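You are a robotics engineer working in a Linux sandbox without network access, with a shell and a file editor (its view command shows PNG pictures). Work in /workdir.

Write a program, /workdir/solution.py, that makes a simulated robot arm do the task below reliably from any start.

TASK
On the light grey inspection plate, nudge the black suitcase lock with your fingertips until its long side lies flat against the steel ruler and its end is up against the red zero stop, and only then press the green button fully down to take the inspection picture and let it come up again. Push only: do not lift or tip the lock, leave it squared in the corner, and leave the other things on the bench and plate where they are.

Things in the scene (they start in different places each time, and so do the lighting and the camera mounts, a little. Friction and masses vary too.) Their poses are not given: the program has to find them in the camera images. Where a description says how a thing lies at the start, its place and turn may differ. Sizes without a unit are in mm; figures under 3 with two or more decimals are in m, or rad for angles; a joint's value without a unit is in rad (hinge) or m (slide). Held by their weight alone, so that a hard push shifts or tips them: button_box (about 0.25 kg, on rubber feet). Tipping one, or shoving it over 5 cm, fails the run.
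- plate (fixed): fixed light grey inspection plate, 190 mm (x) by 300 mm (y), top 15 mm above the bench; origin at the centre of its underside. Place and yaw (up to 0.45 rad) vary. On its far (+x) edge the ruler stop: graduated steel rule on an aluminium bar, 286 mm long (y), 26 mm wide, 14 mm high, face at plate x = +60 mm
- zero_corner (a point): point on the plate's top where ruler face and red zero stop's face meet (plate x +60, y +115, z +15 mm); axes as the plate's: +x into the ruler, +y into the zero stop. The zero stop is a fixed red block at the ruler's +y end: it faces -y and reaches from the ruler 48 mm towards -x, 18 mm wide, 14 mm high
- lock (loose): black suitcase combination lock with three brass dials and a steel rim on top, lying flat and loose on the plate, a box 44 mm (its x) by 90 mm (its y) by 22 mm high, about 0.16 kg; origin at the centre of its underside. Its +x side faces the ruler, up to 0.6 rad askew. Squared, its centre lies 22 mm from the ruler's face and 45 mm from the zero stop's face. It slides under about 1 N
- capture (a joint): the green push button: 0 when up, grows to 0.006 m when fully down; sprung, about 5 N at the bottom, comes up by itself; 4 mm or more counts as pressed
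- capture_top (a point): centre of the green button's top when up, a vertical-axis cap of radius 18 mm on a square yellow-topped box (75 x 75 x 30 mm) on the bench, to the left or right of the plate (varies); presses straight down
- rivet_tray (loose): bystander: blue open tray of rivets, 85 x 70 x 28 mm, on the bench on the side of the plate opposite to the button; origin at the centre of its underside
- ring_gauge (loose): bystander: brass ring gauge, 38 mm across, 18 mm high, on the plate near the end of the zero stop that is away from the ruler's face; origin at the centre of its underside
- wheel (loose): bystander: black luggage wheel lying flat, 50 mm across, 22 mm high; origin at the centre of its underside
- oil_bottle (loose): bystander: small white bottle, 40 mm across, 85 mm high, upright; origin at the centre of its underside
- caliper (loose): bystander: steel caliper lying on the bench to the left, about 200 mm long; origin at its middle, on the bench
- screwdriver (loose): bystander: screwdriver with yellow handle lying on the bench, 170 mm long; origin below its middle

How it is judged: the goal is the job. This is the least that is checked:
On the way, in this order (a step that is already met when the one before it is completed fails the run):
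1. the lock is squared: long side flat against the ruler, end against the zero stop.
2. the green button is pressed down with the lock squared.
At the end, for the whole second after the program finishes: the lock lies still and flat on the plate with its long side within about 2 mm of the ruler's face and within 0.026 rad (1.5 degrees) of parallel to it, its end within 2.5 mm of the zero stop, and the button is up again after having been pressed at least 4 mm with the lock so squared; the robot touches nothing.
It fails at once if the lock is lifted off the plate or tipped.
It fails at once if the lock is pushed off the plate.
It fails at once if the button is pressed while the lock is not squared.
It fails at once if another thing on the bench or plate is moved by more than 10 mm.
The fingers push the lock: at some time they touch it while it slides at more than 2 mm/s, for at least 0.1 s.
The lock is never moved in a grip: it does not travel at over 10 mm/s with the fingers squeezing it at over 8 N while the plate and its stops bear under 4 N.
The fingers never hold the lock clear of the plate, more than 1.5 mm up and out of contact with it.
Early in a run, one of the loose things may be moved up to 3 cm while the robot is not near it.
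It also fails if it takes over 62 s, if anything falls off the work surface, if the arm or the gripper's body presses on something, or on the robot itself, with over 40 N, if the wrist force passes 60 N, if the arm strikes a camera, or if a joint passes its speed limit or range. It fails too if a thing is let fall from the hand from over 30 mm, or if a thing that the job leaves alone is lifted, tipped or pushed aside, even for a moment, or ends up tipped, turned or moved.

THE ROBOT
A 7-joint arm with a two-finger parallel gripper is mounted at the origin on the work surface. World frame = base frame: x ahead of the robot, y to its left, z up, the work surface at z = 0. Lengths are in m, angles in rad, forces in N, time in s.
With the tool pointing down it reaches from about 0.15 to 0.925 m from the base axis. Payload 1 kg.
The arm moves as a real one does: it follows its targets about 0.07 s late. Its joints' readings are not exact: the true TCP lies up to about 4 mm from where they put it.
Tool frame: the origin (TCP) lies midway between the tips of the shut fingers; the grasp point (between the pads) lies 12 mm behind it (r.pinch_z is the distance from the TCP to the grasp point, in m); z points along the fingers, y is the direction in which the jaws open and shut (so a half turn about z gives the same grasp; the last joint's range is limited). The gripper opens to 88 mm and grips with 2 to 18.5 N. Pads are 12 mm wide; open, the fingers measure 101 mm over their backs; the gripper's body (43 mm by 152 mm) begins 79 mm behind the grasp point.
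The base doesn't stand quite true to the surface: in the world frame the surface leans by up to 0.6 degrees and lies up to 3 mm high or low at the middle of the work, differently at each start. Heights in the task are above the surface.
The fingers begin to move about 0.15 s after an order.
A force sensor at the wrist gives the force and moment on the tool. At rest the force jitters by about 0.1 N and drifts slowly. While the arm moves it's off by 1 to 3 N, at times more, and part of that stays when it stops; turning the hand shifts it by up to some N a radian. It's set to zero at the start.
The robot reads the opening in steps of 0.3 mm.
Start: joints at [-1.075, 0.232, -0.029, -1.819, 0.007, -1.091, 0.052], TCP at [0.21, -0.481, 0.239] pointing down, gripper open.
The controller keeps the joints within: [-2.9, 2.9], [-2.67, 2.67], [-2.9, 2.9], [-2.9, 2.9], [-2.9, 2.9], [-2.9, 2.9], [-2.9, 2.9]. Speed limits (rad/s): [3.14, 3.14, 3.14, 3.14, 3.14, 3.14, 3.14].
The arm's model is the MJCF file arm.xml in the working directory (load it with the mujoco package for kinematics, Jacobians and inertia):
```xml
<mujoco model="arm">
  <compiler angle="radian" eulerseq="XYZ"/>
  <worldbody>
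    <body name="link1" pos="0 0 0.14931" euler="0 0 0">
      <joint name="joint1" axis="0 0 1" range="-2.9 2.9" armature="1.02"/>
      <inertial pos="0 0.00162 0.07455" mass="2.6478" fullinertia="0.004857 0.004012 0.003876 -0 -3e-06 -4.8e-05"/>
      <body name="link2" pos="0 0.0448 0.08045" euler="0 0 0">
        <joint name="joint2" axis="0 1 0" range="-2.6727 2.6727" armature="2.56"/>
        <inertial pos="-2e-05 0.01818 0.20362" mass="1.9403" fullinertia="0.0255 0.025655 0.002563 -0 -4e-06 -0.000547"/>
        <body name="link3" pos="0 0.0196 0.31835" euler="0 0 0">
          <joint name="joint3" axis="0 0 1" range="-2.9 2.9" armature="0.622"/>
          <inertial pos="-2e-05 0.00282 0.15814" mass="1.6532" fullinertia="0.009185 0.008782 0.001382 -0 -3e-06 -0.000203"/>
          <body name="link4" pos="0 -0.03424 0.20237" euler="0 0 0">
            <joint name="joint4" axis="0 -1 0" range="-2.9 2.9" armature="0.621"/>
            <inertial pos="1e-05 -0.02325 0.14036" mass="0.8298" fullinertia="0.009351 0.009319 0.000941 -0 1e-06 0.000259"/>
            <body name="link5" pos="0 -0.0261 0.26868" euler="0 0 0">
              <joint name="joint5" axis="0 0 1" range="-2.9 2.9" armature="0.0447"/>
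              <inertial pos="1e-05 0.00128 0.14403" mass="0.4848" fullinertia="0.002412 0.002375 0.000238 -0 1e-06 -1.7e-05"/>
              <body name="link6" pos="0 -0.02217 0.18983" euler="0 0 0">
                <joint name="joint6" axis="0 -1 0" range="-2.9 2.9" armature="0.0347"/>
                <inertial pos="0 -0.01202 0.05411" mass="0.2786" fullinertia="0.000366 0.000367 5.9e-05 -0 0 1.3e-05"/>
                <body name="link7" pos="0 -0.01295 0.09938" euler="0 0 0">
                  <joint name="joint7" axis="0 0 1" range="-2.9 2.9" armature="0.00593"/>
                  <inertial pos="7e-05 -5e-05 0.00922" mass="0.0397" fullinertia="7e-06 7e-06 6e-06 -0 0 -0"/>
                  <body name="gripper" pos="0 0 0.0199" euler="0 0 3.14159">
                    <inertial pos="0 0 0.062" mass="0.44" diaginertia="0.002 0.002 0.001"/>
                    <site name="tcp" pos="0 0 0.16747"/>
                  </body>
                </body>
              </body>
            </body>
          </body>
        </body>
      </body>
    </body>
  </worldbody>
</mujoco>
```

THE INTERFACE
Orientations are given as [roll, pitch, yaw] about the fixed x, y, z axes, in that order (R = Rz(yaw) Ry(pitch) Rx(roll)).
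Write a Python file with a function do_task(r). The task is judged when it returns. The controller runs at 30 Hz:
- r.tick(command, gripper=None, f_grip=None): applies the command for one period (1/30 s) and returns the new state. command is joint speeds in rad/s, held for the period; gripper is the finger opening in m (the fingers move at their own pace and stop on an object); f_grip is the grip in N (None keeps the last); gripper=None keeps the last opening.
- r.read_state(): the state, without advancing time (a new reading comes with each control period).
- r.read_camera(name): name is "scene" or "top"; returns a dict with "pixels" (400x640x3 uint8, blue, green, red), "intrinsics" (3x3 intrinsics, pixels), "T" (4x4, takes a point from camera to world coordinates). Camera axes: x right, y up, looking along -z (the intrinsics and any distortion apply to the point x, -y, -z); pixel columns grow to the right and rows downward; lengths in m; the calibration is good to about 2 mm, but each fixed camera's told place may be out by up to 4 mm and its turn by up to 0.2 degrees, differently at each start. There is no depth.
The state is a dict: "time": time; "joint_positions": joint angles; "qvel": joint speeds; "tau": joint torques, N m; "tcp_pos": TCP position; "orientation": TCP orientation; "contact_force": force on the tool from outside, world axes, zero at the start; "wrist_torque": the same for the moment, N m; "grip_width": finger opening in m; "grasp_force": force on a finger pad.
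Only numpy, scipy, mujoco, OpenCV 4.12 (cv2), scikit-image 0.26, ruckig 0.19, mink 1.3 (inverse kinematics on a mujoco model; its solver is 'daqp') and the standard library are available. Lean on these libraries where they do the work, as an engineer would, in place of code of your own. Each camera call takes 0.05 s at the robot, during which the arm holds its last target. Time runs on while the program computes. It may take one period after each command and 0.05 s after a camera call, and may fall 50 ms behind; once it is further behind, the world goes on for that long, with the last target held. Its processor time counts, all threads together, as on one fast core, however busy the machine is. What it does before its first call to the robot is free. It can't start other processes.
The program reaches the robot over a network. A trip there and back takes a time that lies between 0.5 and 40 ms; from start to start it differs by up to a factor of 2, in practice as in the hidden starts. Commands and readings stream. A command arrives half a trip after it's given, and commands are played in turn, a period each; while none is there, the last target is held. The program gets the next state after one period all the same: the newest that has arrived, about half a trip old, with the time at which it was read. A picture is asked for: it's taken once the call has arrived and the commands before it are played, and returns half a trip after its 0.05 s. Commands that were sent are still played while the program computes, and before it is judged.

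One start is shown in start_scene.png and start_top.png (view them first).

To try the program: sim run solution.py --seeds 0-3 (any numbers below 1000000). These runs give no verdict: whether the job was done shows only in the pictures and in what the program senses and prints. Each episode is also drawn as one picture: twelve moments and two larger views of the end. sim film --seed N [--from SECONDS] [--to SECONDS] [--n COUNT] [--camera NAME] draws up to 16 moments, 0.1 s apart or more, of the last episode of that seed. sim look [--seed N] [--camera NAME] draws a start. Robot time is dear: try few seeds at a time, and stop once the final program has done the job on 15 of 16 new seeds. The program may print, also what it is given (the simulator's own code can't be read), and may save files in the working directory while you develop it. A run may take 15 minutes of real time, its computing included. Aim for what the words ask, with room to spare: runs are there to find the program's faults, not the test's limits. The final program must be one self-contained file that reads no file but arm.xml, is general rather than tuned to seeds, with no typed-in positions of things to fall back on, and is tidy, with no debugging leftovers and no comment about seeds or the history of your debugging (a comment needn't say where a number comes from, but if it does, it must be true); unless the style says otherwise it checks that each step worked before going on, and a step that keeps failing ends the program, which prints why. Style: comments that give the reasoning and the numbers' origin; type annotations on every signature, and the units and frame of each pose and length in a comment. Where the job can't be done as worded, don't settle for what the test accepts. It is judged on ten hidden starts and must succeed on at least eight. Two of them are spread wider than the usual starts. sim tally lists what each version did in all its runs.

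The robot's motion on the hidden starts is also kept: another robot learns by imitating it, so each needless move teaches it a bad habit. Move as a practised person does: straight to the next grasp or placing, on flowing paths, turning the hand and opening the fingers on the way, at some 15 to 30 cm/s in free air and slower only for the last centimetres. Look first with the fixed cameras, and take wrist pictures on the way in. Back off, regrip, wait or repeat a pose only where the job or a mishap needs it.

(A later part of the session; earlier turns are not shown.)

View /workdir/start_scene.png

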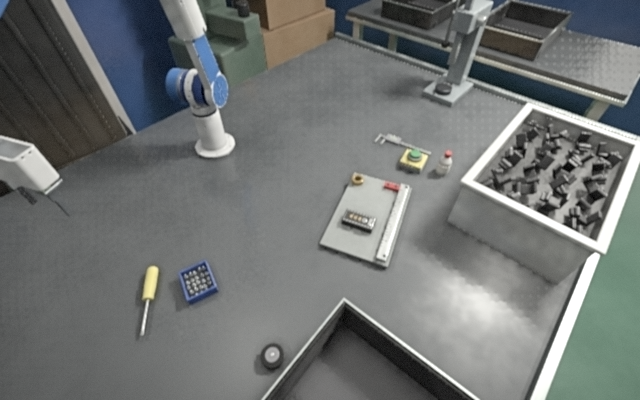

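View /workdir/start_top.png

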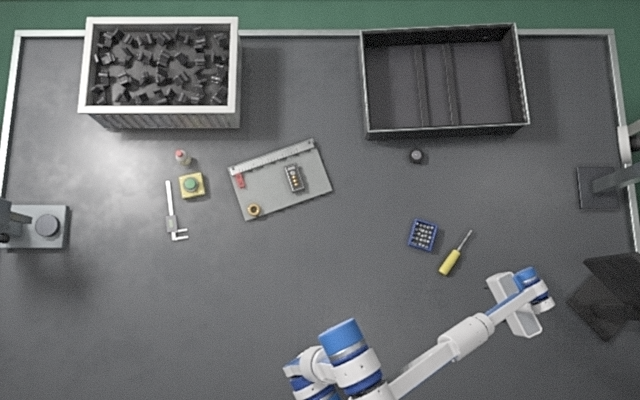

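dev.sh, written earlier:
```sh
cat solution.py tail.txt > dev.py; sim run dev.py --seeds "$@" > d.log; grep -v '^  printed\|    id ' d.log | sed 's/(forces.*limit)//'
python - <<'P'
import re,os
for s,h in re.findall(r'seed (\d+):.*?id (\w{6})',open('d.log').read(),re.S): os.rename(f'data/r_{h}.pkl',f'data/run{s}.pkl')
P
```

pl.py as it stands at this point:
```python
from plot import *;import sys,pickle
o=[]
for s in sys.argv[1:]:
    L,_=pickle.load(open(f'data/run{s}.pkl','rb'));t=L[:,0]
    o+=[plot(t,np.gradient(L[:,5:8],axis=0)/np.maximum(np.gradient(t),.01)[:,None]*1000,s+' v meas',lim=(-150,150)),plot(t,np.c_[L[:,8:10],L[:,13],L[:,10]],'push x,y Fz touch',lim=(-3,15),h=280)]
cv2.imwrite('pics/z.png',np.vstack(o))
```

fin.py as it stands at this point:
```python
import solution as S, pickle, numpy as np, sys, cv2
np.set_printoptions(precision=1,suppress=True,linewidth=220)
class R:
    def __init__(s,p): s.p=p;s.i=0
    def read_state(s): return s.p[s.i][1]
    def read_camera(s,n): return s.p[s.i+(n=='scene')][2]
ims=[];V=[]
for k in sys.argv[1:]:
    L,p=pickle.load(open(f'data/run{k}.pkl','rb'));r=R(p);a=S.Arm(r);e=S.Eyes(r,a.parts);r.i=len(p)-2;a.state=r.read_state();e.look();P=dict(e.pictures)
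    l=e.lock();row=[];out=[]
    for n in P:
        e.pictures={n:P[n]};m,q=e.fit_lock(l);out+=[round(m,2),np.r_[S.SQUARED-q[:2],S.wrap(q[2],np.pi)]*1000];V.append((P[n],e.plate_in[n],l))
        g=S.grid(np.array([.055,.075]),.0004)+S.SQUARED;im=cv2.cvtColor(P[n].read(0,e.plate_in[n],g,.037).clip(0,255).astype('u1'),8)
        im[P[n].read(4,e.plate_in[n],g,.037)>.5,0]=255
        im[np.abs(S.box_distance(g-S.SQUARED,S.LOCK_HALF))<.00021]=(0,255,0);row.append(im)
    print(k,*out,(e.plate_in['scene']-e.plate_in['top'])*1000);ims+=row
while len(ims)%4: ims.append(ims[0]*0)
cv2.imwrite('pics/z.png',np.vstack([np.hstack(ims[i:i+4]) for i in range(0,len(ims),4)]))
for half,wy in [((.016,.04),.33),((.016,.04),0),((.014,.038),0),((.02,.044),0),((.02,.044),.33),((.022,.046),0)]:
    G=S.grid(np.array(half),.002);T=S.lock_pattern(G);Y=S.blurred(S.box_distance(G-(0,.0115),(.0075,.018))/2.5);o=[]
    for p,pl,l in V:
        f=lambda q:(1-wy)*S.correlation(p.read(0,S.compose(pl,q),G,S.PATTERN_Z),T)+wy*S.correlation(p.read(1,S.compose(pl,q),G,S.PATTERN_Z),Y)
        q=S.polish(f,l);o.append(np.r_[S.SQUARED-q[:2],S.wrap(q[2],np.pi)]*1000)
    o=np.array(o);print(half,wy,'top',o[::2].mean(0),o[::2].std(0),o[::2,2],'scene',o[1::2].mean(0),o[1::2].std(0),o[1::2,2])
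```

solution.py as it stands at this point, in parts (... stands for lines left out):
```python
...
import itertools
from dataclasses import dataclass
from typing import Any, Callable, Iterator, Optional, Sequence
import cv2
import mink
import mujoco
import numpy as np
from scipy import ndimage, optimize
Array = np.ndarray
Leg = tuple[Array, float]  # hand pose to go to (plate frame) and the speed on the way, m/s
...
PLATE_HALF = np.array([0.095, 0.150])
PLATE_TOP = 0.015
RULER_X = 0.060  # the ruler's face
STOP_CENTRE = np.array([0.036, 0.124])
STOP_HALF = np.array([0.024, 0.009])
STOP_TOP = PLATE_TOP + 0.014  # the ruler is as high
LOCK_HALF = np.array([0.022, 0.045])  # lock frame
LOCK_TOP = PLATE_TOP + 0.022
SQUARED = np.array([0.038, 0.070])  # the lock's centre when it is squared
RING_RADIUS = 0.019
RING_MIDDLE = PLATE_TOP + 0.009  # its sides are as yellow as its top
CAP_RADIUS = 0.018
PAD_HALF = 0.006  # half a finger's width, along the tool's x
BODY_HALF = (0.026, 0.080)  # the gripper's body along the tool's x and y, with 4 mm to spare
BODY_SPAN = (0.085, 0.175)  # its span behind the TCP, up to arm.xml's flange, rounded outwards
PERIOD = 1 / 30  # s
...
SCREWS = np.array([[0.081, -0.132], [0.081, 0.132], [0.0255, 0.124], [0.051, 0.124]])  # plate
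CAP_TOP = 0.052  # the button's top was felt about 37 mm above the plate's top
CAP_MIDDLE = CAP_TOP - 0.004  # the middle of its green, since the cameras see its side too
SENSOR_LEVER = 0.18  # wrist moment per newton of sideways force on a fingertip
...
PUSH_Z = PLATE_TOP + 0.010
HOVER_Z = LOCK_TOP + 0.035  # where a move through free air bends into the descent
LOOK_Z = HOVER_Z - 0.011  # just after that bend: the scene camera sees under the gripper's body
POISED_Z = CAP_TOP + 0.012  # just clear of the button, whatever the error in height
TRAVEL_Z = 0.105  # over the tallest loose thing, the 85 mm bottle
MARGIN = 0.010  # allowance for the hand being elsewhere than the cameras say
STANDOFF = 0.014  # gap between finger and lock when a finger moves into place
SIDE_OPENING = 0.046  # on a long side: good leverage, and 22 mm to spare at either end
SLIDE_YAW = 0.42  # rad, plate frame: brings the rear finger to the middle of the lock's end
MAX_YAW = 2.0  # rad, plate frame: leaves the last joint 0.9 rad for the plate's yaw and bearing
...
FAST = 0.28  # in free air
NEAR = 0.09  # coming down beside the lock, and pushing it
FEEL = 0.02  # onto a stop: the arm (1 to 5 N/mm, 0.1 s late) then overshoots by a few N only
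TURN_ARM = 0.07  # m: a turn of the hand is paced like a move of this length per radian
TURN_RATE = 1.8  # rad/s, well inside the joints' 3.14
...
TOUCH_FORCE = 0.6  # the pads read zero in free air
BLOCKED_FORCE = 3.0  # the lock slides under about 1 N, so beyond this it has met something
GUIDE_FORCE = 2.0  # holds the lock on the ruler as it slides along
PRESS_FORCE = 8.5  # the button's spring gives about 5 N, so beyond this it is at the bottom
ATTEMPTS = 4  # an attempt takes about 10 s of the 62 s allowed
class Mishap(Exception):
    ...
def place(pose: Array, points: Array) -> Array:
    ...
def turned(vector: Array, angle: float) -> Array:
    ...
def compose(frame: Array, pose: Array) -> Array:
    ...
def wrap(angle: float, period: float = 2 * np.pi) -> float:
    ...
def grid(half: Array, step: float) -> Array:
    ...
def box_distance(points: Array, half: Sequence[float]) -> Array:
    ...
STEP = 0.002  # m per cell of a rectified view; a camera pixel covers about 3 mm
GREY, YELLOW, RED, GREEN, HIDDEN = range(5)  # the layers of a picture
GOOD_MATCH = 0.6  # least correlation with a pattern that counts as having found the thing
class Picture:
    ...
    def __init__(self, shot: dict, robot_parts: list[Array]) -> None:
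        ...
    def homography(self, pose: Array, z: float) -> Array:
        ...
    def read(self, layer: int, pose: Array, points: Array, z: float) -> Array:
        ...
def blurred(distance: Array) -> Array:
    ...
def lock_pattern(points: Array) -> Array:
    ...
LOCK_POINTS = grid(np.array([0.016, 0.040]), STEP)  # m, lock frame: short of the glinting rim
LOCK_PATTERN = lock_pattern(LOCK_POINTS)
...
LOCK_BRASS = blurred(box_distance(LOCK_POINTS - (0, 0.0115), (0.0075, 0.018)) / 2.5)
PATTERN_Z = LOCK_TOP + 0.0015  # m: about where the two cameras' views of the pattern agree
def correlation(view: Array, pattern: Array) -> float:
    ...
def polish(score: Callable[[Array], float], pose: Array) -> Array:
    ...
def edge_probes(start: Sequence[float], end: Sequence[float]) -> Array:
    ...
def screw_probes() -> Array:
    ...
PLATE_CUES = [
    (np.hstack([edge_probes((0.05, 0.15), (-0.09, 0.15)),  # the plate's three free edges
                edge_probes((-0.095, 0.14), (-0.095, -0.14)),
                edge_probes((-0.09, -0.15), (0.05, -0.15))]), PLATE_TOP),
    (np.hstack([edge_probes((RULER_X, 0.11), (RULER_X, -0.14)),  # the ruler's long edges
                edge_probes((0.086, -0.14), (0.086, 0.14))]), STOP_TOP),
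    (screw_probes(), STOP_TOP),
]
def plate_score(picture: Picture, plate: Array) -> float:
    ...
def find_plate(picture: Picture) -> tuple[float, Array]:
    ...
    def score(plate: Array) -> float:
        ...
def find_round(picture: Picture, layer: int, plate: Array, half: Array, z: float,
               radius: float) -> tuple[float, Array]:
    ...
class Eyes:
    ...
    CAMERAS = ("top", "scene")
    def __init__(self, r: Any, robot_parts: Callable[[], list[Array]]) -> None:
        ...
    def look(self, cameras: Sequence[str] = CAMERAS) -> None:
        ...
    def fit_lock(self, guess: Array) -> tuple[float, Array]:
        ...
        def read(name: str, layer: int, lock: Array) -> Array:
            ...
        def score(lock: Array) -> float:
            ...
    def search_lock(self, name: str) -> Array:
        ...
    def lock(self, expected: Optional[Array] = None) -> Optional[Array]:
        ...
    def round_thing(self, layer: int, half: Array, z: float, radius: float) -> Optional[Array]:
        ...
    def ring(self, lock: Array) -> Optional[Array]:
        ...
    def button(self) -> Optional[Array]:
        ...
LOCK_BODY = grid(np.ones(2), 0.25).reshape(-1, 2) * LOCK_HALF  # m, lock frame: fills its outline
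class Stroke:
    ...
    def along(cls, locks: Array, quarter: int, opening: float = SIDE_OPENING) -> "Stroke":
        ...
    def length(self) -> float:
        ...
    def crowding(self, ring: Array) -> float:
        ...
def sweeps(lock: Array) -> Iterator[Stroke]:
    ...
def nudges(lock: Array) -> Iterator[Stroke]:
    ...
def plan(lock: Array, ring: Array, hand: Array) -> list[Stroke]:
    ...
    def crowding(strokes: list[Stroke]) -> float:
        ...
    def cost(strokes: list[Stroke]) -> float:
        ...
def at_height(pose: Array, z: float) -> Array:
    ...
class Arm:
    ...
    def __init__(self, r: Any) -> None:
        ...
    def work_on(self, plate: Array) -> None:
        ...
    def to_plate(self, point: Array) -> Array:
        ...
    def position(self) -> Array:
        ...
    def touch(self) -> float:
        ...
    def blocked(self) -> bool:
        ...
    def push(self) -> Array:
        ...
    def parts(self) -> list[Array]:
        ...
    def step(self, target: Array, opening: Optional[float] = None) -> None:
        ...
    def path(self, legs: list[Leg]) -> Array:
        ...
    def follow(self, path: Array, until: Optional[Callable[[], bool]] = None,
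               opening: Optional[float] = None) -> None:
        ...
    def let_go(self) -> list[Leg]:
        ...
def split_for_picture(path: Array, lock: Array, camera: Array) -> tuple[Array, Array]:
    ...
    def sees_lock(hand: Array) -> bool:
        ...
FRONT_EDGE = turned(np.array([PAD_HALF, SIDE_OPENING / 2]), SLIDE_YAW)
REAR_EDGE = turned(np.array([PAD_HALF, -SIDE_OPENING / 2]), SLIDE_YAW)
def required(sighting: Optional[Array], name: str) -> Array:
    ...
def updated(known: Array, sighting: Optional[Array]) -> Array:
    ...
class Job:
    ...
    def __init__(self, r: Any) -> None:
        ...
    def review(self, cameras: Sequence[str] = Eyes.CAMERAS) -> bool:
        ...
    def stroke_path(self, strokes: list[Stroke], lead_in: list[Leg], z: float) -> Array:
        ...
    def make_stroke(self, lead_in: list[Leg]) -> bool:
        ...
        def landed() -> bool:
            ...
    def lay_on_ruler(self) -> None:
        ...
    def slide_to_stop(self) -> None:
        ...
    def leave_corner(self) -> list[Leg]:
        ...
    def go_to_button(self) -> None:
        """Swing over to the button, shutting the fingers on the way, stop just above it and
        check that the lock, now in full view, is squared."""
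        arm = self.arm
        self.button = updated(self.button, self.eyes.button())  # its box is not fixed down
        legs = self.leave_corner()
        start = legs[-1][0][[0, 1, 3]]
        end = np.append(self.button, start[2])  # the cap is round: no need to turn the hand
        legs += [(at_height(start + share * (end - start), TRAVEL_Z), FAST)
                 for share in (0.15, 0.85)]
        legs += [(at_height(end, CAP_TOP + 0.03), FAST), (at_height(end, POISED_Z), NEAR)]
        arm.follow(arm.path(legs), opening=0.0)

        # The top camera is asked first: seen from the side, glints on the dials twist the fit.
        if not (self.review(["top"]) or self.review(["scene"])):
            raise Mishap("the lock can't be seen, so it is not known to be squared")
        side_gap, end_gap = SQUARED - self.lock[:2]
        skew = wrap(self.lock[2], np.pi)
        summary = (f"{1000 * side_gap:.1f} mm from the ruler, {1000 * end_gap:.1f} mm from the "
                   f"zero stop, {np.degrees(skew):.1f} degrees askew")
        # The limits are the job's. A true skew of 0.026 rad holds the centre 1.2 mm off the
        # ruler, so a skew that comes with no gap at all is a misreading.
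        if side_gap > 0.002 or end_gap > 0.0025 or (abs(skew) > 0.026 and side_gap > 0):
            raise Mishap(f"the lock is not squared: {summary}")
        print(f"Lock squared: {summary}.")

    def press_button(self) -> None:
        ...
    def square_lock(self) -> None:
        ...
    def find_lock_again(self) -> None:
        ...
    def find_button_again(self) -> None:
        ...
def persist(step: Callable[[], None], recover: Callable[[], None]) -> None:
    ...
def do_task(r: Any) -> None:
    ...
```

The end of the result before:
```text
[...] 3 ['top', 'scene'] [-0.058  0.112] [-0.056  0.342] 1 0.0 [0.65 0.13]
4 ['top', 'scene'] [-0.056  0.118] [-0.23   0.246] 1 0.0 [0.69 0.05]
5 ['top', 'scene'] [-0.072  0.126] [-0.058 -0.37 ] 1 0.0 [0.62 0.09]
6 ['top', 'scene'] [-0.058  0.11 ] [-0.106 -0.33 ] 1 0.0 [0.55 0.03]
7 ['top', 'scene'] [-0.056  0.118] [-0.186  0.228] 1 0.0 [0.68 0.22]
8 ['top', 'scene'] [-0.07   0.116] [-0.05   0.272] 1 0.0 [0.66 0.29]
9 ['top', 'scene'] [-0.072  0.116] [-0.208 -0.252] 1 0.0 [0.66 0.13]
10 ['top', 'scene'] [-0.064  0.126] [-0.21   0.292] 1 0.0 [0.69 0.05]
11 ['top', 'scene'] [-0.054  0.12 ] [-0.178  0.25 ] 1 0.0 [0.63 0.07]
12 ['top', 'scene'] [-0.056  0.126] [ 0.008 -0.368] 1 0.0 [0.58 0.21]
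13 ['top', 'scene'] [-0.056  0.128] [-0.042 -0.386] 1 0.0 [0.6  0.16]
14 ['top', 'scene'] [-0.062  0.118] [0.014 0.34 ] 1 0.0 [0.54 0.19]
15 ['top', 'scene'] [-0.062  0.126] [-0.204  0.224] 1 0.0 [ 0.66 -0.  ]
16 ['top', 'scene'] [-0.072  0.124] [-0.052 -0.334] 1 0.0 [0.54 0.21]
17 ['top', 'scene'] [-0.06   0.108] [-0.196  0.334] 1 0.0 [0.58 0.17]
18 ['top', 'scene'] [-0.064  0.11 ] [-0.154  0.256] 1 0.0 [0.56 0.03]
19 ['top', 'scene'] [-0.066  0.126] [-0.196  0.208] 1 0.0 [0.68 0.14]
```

```bash
cd /workdir; md5sum solution.py; sim run solution.py --seeds 5000-5007 | grep -v '^  printed' | sed 's/(forces.*limit)//'
```

```text
813d1443f09ac5a535ad3c14fed0fc63  solution.py
seed 5000: ran (13.13 s, 0.12 s of it while the program computed)
  peaks : {'wrist_N': 11.16, 'joint_speed': 0.38}
    Lock squared: -0.7 mm from the ruler, -0.5 mm from the zero stop, -0.3 degrees askew.
    Button pressed 7.2 mm with 9.1 N, and released.
seed 5001: ran (13.57 s, 0.12 s of it while the program computed)
  peaks : {'wrist_N': 11.99, 'joint_speed': 0.38}
    Lock squared: 0.4 mm from the ruler, 0.7 mm from the zero stop, 0.2 degrees askew.
    Button pressed 6.8 mm with 9.1 N, and released.
seed 5002: ran (16.49 s, 0.18 s of it while the program computed)
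  peaks : {'wrist_N': 12.96, 'joint_speed': 0.59}
    Lock squared: -0.5 mm from the ruler, -0.1 mm from the zero stop, -0.7 degrees askew.
    Button pressed 6.6 mm with 9.7 N, and released.
seed 5003: ran (12.89 s, 0.13 s of it while the program computed)
  peaks : {'wrist_N': 11.71, 'joint_speed': 0.39}
    Lock squared: -0.1 mm from the ruler, -0.2 mm from the zero stop, -0.1 degrees askew.
    Button pressed 6.9 mm with 8.6 N, and released.
seed 5004: ran (13.64 s, 0.09 s of it while the program computed)
  peaks : {'wrist_N': 11.26, 'joint_speed': 0.43}
    Lock squared: -1.3 mm from the ruler, 0.2 mm from the zero stop, 0.4 degrees askew.
    Button pressed 7.2 mm with 9.1 N, and released.
seed 5005: ran (12.76 s, 0.1 s of it while the program computed)
  peaks : {'wrist_N': 12.39, 'joint_speed': 0.37}
    Lock squared: -0.4 mm from the ruler, 0.4 mm from the zero stop, -0.2 degrees askew.
    Button pressed 7.1 mm with 8.6 N, and released.
seed 5006: ran (12.84 s, 0.09 s of it while the program computed)
  peaks : {'wrist_N': 12.47, 'joint_speed': 0.38}
    Lock squared: -0.1 mm from the ruler, 0.4 mm from the zero stop, -0.5 degrees askew.
    Button pressed 7.1 mm with 9.1 N, and released.
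seed 5007: ran (13.46 s, 0.09 s of it while the program computed)
  peaks : {'wrist_N': 11.58, 'joint_speed': 0.38}
    Lock squared: -0.7 mm from the ruler, -0.3 mm from the zero stop, -0.1 degrees askew.
    Button pressed 6.9 mm with 9.0 N, and released.
seed 5000 drawn, picture: /workdir/pics/film_47_5000.png
seed 5001 drawn, picture: /workdir/pics/film_47_5001.png
seed 5002 drawn, picture: /workdir/pics/film_47_5002.png
seed 5003 drawn, picture: /workdir/pics/film_47_5003.png
seed 5004 drawn, picture: /workdir/pics/film_47_5004.png
seed 5005 drawn, picture: /workdir/pics/film_47_5005.png
seed 5006 drawn, picture: /workdir/pics/film_47_5006.png
seed 5007 drawn, picture: /workdir/pics/film_47_5007.png
8 run
```

```bash
cd /workdir; sim film --seed 5002 --from 0 --to 11 --n 16 --camera scene
```

View /workdir/pics/film_47_5002.png

```text
picture: /workdir/pics/part_0_5002.png
```

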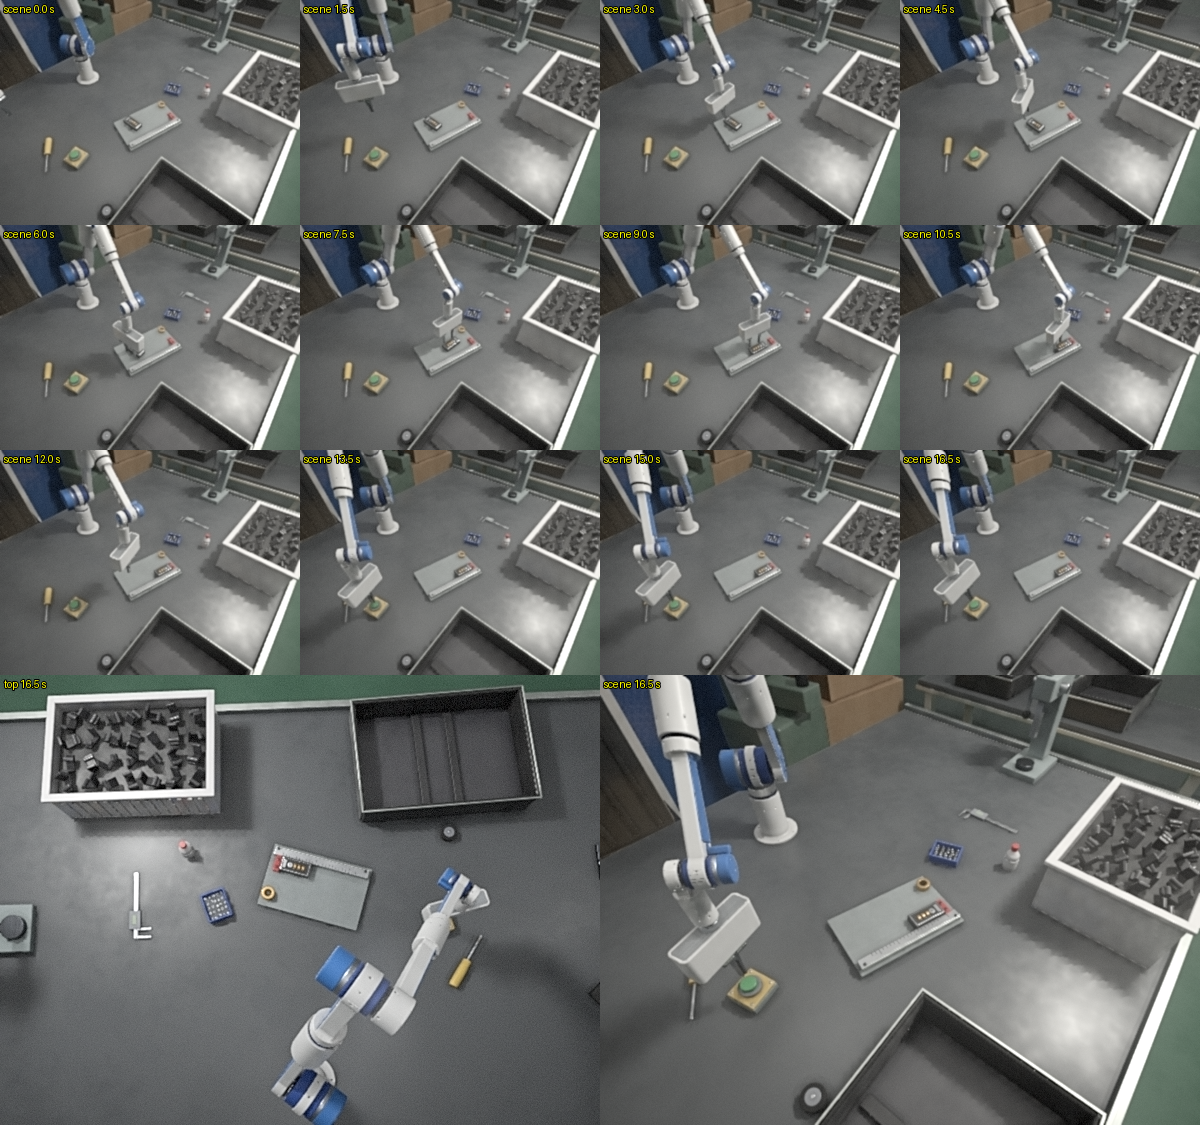

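```bash
cd /workdir; sim run solution.py --seeds 5008-5015 | grep -v '^  printed\|drawn' | sed 's/(forces.*limit)//'; md5sum solution.py; sim tally
python - <<'E'
import cv2,glob,numpy as np
T=[];D=[]
for s in range(5000,5016):
    im=cv2.imread(glob.glob(f'pics/film_*_{s}.png')[0]);t=cv2.resize(im[800:1000,130:490],None,fx=1.35,fy=1.35,interpolation=cv2.INTER_CUBIC);cv2.putText(t,str(s),(4,16),0,.5,(0,255,255));T.append(t)
    d=cv2.absdiff(im[:225,:300],im[450:675,900:]);D.append(cv2.resize(cv2.convertScaleAbs(d[45:,:260],alpha=3),(486,300)))
cv2.imwrite('pics/z.png',np.vstack([np.hstack(T[i:i+4]) for i in range(0,16,4)]));cv2.imwrite('pics/z2.png',np.vstack([np.hstack(D[i:i+4]) for i in range(0,16,4)]))
E
```

View /workdir/pics/z.png

View /workdir/pics/z2.png

```text
seed 5008: ran (13.1 s, 0.1 s of it while the program computed)
  peaks : {'wrist_N': 13.92, 'joint_speed': 0.38}
    Lock squared: -0.2 mm from the ruler, 0.5 mm from the zero stop, 0.1 degrees askew.
    Button pressed 7.1 mm with 10.6 N, and released.
seed 5009: ran (13.38 s, 0.08 s of it while the program computed)
  peaks : {'wrist_N': 11.38, 'joint_speed': 0.38}
    Lock squared: 0.1 mm from the ruler, 0.1 mm from the zero stop, -0.1 degrees askew.
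    Button pressed 7.0 mm with 8.7 N, and released.
seed 5010: ran (13.27 s, 0.08 s of it while the program computed)
  peaks : {'wrist_N': 12.28, 'joint_speed': 0.38}
    Lock squared: -0.2 mm from the ruler, 0.1 mm from the zero stop, -0.3 degrees askew.
    Button pressed 6.6 mm with 9.5 N, and released.
seed 5011: ran (14.14 s, 0.11 s of it while the program computed)
  peaks : {'wrist_N': 11.69, 'joint_speed': 0.41}
    Lock squared: -0.6 mm from the ruler, 0.1 mm from the zero stop, 0.3 degrees askew.
    Button pressed 7.1 mm with 8.8 N, and released.
seed 5012: ran (13.61 s, 0.09 s of it while the program computed)
  peaks : {'wrist_N': 11.93, 'joint_speed': 0.38}
    Lock squared: -0.5 mm from the ruler, 0.6 mm from the zero stop, 0.0 degrees askew.
    Button pressed 6.8 mm with 8.5 N, and released.
seed 5013: ran (13.11 s, 0.09 s of it while the program computed)
  peaks : {'wrist_N': 12.04, 'joint_speed': 0.4}
    Lock squared: -0.1 mm from the ruler, 0.3 mm from the zero stop, 0.0 degrees askew.
    Button pressed 7.1 mm with 9.6 N, and released.
seed 5014: ran (39.53 s, 0.09 s of it while the program computed)
  peaks : {'wrist_N': 10.77, 'joint_speed': 0.44}
    Trying again: the lock is not squared: 0.2 mm from the ruler, 0.3 mm from the zero stop, -2.3 degrees askew.
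    Trying again: the lock is not squared: 0.3 mm from the ruler, 0.2 mm from the zero stop, -2.3 degrees askew.
    Trying again: the lock is not squared: 0.3 mm from the ruler, 0.3 mm from the zero stop, -2.1 degrees askew.
    Stopped: the lock is not squared: 0.2 mm from the ruler, 0.3 mm from the zero stop, -2.2 degrees askew.
seed 5015: ran (12.93 s, 0.08 s of it while the program computed)
  peaks : {'wrist_N': 12.59, 'joint_speed': 0.38}
    Lock squared: 0.0 mm from the ruler, 0.1 mm from the zero stop, 0.8 degrees askew.
    Button pressed 7.1 mm with 9.8 N, and released.
8 run
813d1443f09ac5a535ad3c14fed0fc63  solution.py
version 1, grab.py: 2 runs, on seeds 0-1; peak wrist force 0 N, highest fall 0 mm, largest shift of a thing to be left alone 0 mm
version 2, grab.py: 18 runs, on seeds 2-19; peak wrist force 0 N, highest fall 0 mm, largest shift of a thing to be left alone 0 mm
version 3, probe.py: 1 runs, on seeds 3; peak wrist force 17 N, highest fall 0 mm, largest shift of a thing to be left alone 0 mm
version 4, dev.py: 2 runs, on seeds 3-4; peak wrist force 13 N, highest fall 0 mm, largest shift of a thing to be left alone 0 mm
version 5, dev.py: 5 runs, on seeds 1,7,10,12,18; peak wrist force 13 N, highest fall 0 mm, largest shift of a thing to be left alone 0 mm
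version 6, dev.py: 3 runs, on seeds 1,7,12; peak wrist force 14 N, highest fall 0 mm, largest shift of a thing to be left alone 0 mm
version 7, dev.py: 5 runs, on seeds 0,8-10,17; peak wrist force 13 N, highest fall 0 mm, largest shift of a thing to be left alone 0 mm
version 8, dev.py: 2 runs, on seeds 2,13; peak wrist force 14 N, highest fall 0 mm, largest shift of a thing to be left alone 0 mm
version 9, dev.py: 1 runs, on seeds 7; peak wrist force 12 N, highest fall 0 mm, largest shift of a thing to be left alone 0 mm
version 10, solution.py as it stands: 16 runs, on seeds 5000-5015; peak wrist force 14 N, highest fall 0 mm, largest shift of a thing to be left alone 0 mm
```

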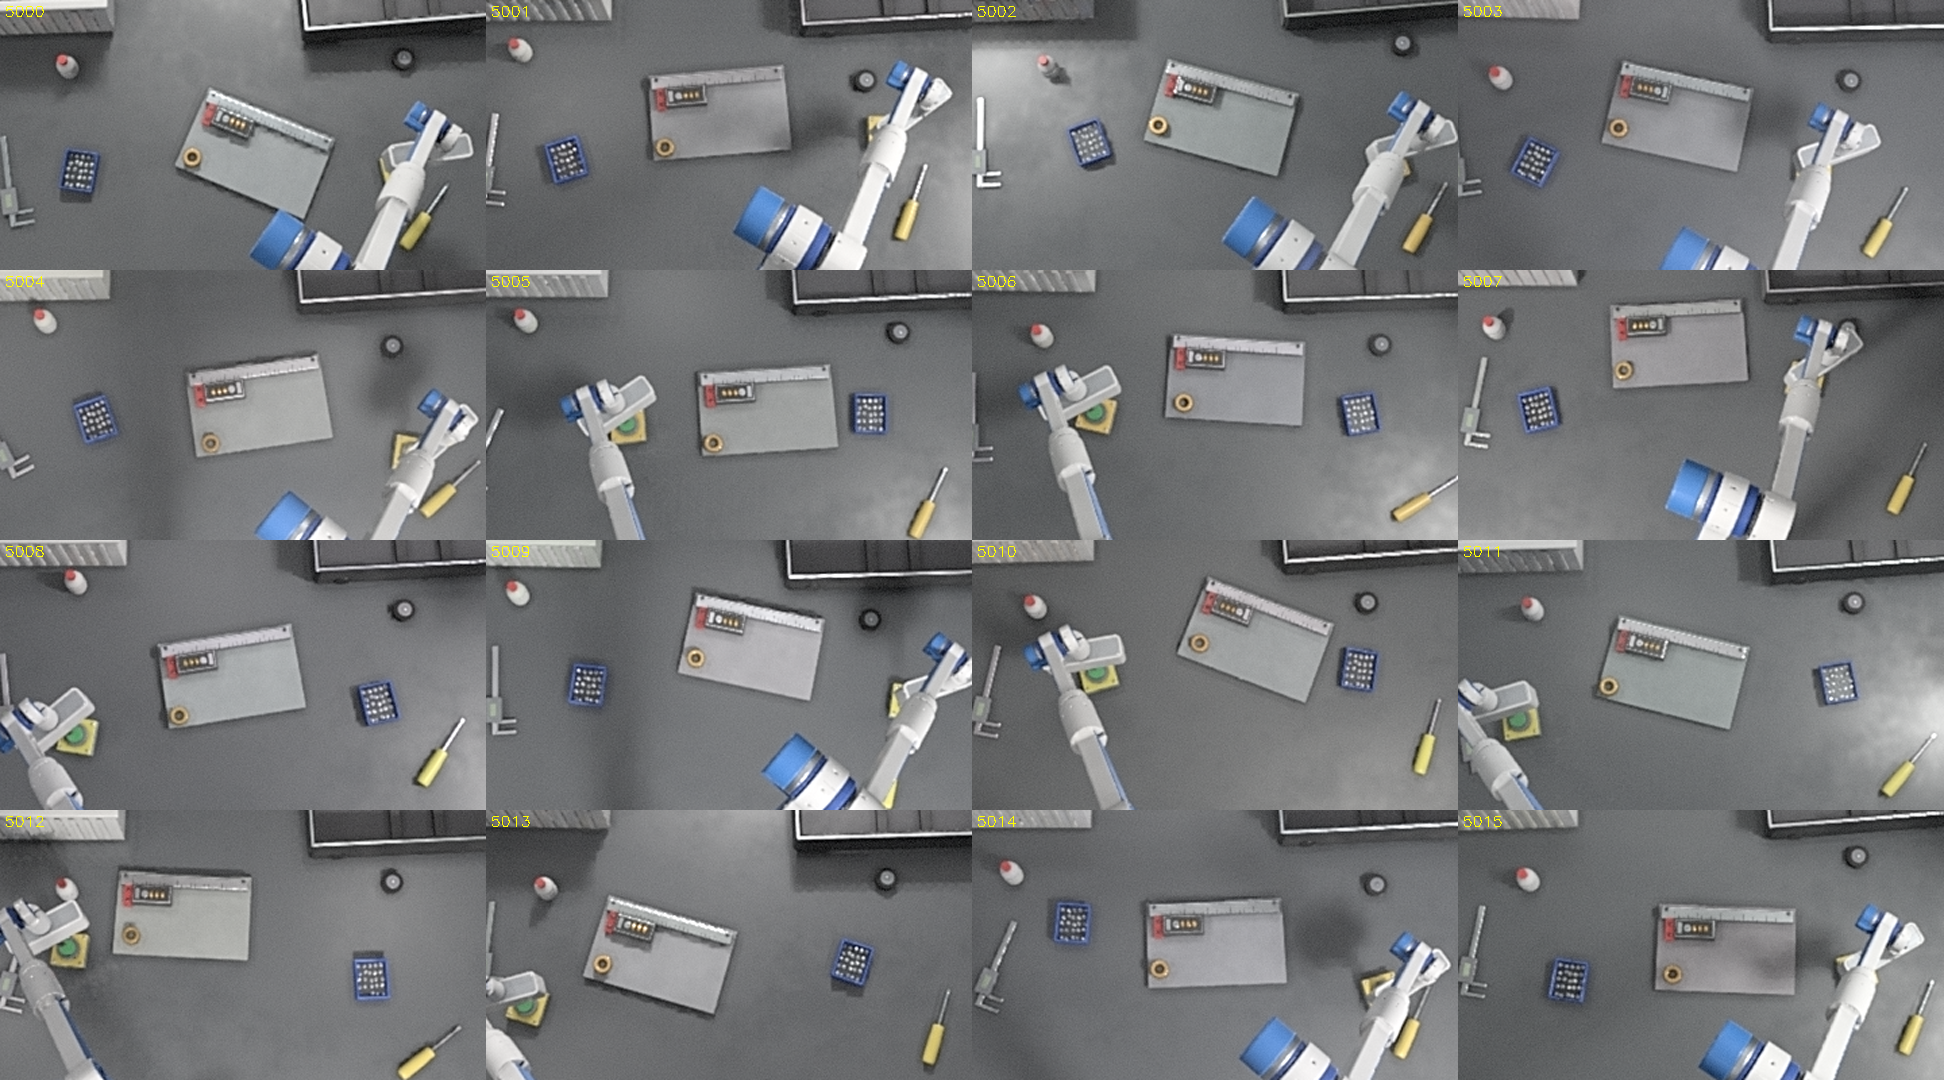

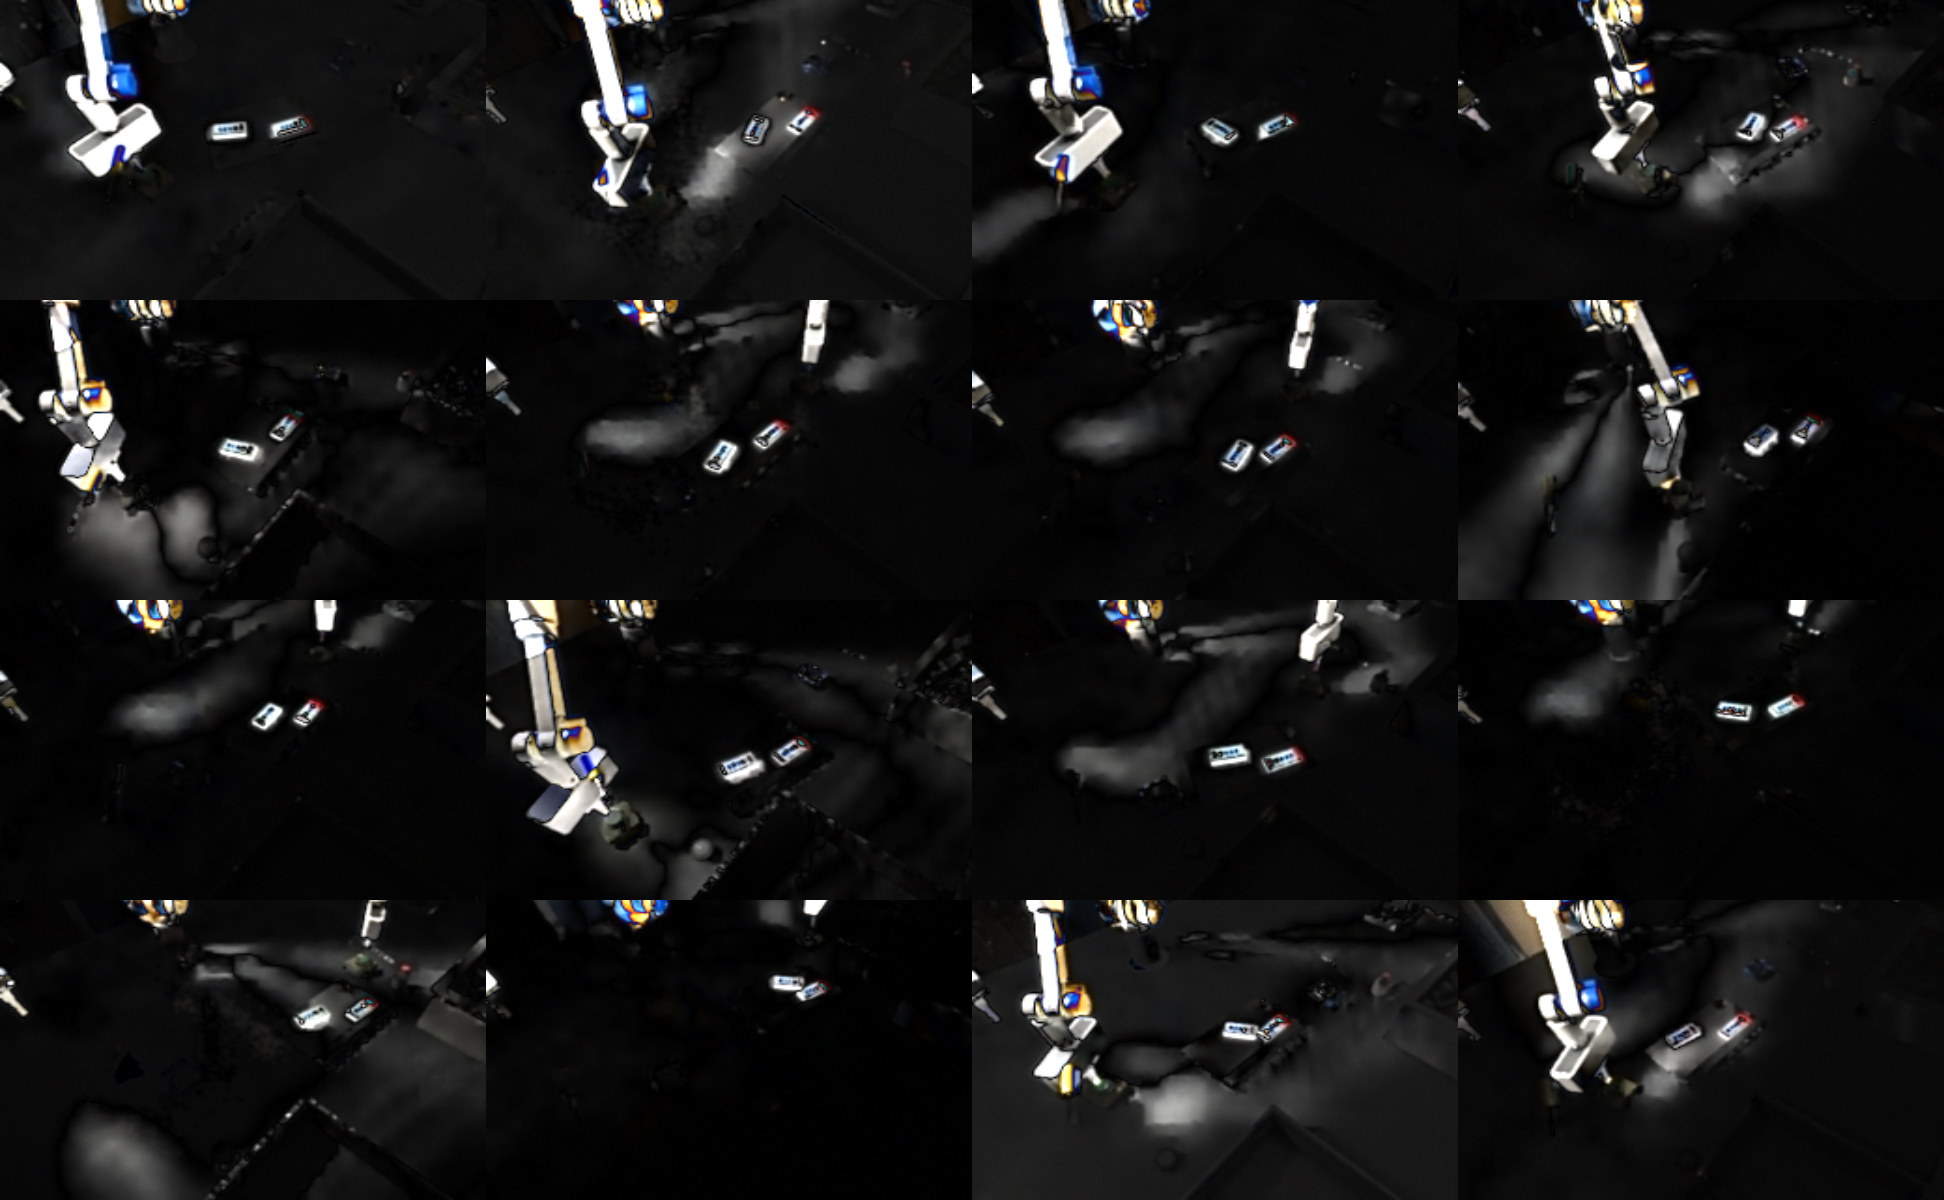

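```bash
cd /workdir; cp solution.py tested.py; sim film --seed 5014 --from 39 --to 39.2 --n 1 --camera top; python - <<'E'
import cv2,glob
f=sorted(glob.glob('pics/part_*_5014.png'))[-1];im=cv2.imread(f);print(f,im.shape)
h,w=im.shape[:2];cv2.imwrite('pics/z.png',cv2.resize(im[int(.38*h):int(.56*h),int(.41*w):int(.63*w)],None,fx=6400/w,fy=6400/w,interpolation=cv2.INTER_CUBIC))
E
```

View /workdir/pics/z.png

```text
picture: /workdir/pics/part_1_5014.png
pics/part_1_5014.png (450, 1200, 3)
```

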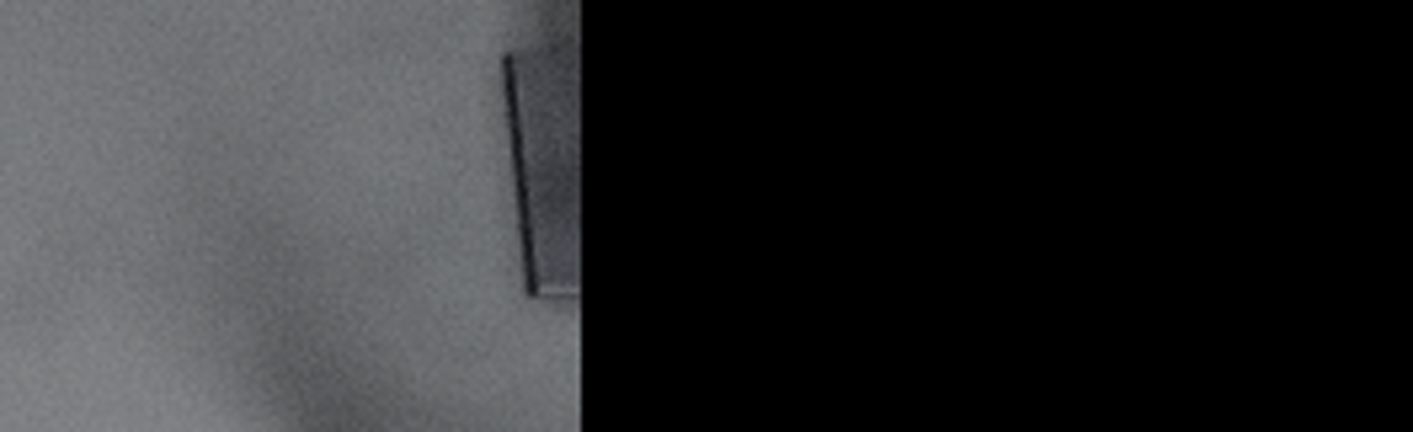

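```bash
cd /workdir; cat > fin2.py <<'E'
import solution as S, pickle, numpy as np, cv2, glob
np.set_printoptions(precision=1,suppress=True,linewidth=220)
T0=pickle.load(open('data/s3.pkl','rb'))[1][0]['T']
V=[]
for s in range(5000,5016):
    im=cv2.imread(glob.glob(f'pics/film_*_{s}.png')[0])[675:,:600].copy()
    best=None
    for f in (545,549,553,557,561):
        p=S.Picture(dict(pixels=im,T=T0,intrinsics=np.array([[f,0,295],[0,f,225],[0,0,1.]])),[]);sc,pl=S.find_plate(p)
        if best is None or sc>best[0]: best=(sc,p,pl)
    V.append((f'film{s}',*best[1:]))
for k in (0,1,2,3,4,7,8,9,10,12,13,17,18):
    L,P=pickle.load(open(f'data/run{k}.pkl','rb'));pl=S.find_plate(S.Picture(P[0][2],[]))[1];tops=[c for n,_,c in P[2:] if n=='top']
    for c in (tops[::2] if k==18 else tops[-1:]): V.append((f'run{k}',S.Picture(c,[]),pl))
G=S.grid(np.array([.022,.046]),.002);Tm=S.lock_pattern(G);ims=[]
for n,p,pl in V:
    e=object.__new__(S.Eyes);e.pictures={'top':p};e.plate_in={'top':pl};l=e.lock()
    q=S.polish(lambda q:S.correlation(p.read(0,S.compose(pl,q),G,S.PATTERN_Z),Tm),l)
    f=lambda q:np.r_[(S.SQUARED-q[:2])*1000,S.wrap(q[2],np.pi)*57.3];print(n,f(l),f(q))
    if n in('film5014','film5015','run18'):
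        g=S.grid(np.array([.055,.08]),.0003)+S.SQUARED;im=cv2.cvtColor(p.read(0,pl,g,.037).clip(0,255).astype('u1'),8);im[np.abs(S.box_distance(g-S.SQUARED,S.LOCK_HALF))<.00016]=(0,255,0);cv2.putText(im,n,(5,20),0,.6,(0,255,255));ims.append(im)
cv2.imwrite('pics/z.png',np.hstack(ims[:3]))
E
python fin2.py
```

View /workdir/pics/z.png

```text
film5000 [-1.4 -0.9 -0.4] [-1.7 -0.8 -0.4]
film5001 [-0.2  0.5  0. ] [0.1 0.6 0.1]
film5002 [-0.9 -1.  -0.8] [-0.5 -1.3 -0.5]
film5003 [-0.6  0.3  0. ] [-0.3  0.4 -0. ]
film5004 [-1.3  0.2  0.5] [-0.3  0.1  0.2]
film5005 [-0.6  1.2  0.2] [-0.3  1.3  0. ]
film5006 [-0.3  0.6  0.2] [ 0.2  0.7 -0.6]
film5007 [-0.2  0.2  0.2] [0.4 0.2 0.4]
film5008 [-0.3  1.2  0.4] [-0.   1.2  0.3]
film5009 [-0.5  1.6 -0.1] [ 0.   1.5 -0.5]
film5010 [-0.4  0.1  0.3] [0.1 0.1 0.4]
film5011 [-0.3  0.   0.7] [ 0.1  0.5 -0.1]
film5012 [-0.2  0.7  0.5] [0.1 0.5 0.1]
film5013 [-1.4  1.1 -0.6] [-1.7  1.1 -0.7]
film5014 [-0.5  1.3 -0.5] [-0.3  1.2 -1.1]
film5015 [ 0.  -0.1  0.6] [0.5 0.2 0.1]
run0 [-1.2 -0.1 -0.6] [-0.4 -0.1 -0.3]
run1 [-0.4 -0.  -0. ] [ 0.1 -0.   0.3]
run2 [-0.1 -0.9 -0. ] [ 0.2 -0.9  0.2]
run3 [-0.7 -0.7 -0.3] [-0.3 -0.8  0.3]
run4 [-0.2  0.3  0.4] [0.1 0.3 0.1]
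run7 [-1.2 -0.3 -0.5] [-1.2 -0.3 -0.4]
run8 [-0.4  0.6  0.9] [0.1 0.5 0.2]
run9 [ 0.1 -0.7 -0.1] [ 0.4 -0.9  0.1]
run10 [-1.1 -0.1 -0.1] [-0.2 -0.1  0.2]
run12 [-1.1 -0.1  0.3] [-0.9  0.6 -0.2]
run13 [-0.5 -0.2 -0.1] [-0.  -0.3  0.2]
run17 [ 0.1 -0.1 -0.3] [ 0.1 -0.1 -0.3]
run18 [ 1.5  1.3 -1. ] [ 2.1  1.4 -2.2]
run18 [ 1.7  1.5 -1.5] [ 2.3  1.5 -2.8]
run18 [ 1.7  1.4 -1.6] [ 2.3  1.4 -2.8]
run18 [ 1.8  1.5 -1.6] [ 2.4  1.4 -2.6]
```

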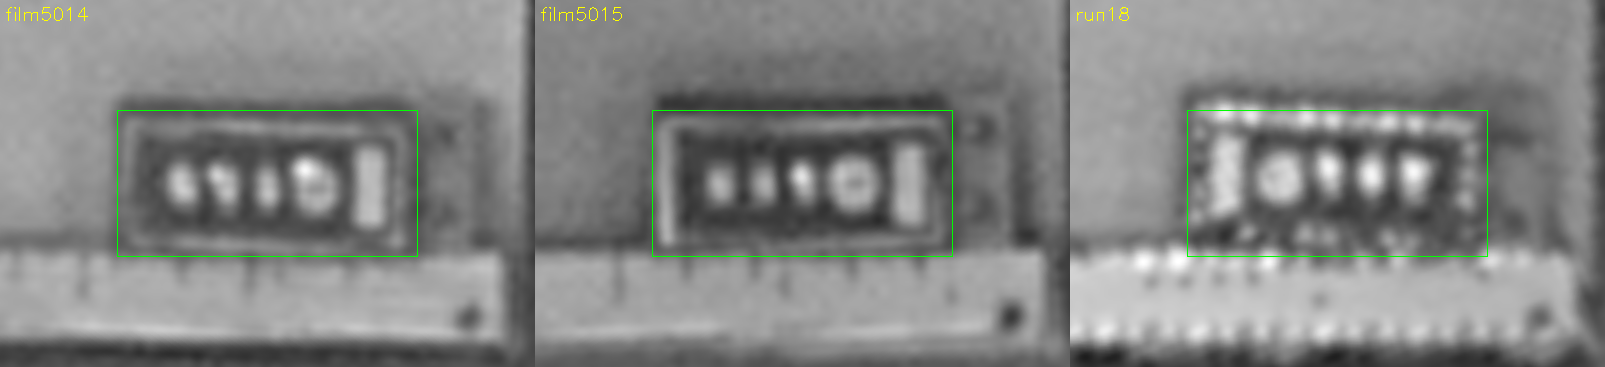

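```bash
cd /workdir; python - <<'E'
s=open('solution.py').read()
a='''        # ruler, so a skew that comes with no gap at all is a misreading.
        if side_gap > 0.002 or end_gap > 0.0025 or (abs(skew) > 0.026 and side_gap > 0):
'''
b='''        # ruler, and the pictures read that gap about 0.5 mm short. At 3 mm a pixel the angle is
        # the less certain of the two, so a skew counts only if the gap bears it out.
        if side_gap > 0.002 or end_gap > 0.0025 or (abs(skew) > 0.026 and side_gap > 0.0007):
'''
assert a in s;open('solution.py','w').write(s.replace(a,b))
E
diff tested.py solution.py; python fake.py 2000 2100 | cut -c1-160; grep -n -i 'seed\|pickle\|open(' solution.py
python - <<'E'
import ast
for n in ast.walk(ast.parse(open('solution.py').read())):
    if isinstance(n,ast.FunctionDef) and (n.returns is None or any(a.annotation is None and a.arg not in('self','cls') for a in n.args.args)): print('unannotated',n.name)
E
mkdir -p scratch; mv data *.log *.txt dev.sh scratch/; for f in *.py; do [ $f = solution.py ] || mv $f scratch/; done; rm -rf __pycache__; ls
```

```text
783,784c783,785
<         # ruler, so a skew that comes with no gap at all is a misreading.
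<         if side_gap > 0.002 or end_gap > 0.0025 or (abs(skew) > 0.026 and side_gap > 0):
---
>         # ruler, and the pictures read that gap about 0.5 mm short. At 3 mm a pixel the angle is
>         # the less certain of the two, so a skew counts only if the gap bears it out.
>         if side_gap > 0.002 or end_gap > 0.0025 or (abs(skew) > 0.026 and side_gap > 0.0007):
gapx gapy deg peakN tilt ring time qmax vmax; flagged 0 stopped 0
[[ 0.    0.    0.    8.76  0.15  0.   12.1   2.17  1.29]
 [ 0.    0.    0.    9.62  0.26  0.   15.54  2.39  1.96]
 [ 0.01  0.    0.01 10.08  0.38  0.   21.17  2.63  2.09]]
arm.xml
pics
scratch
solution.py
start_scene.png
start_top.png
```

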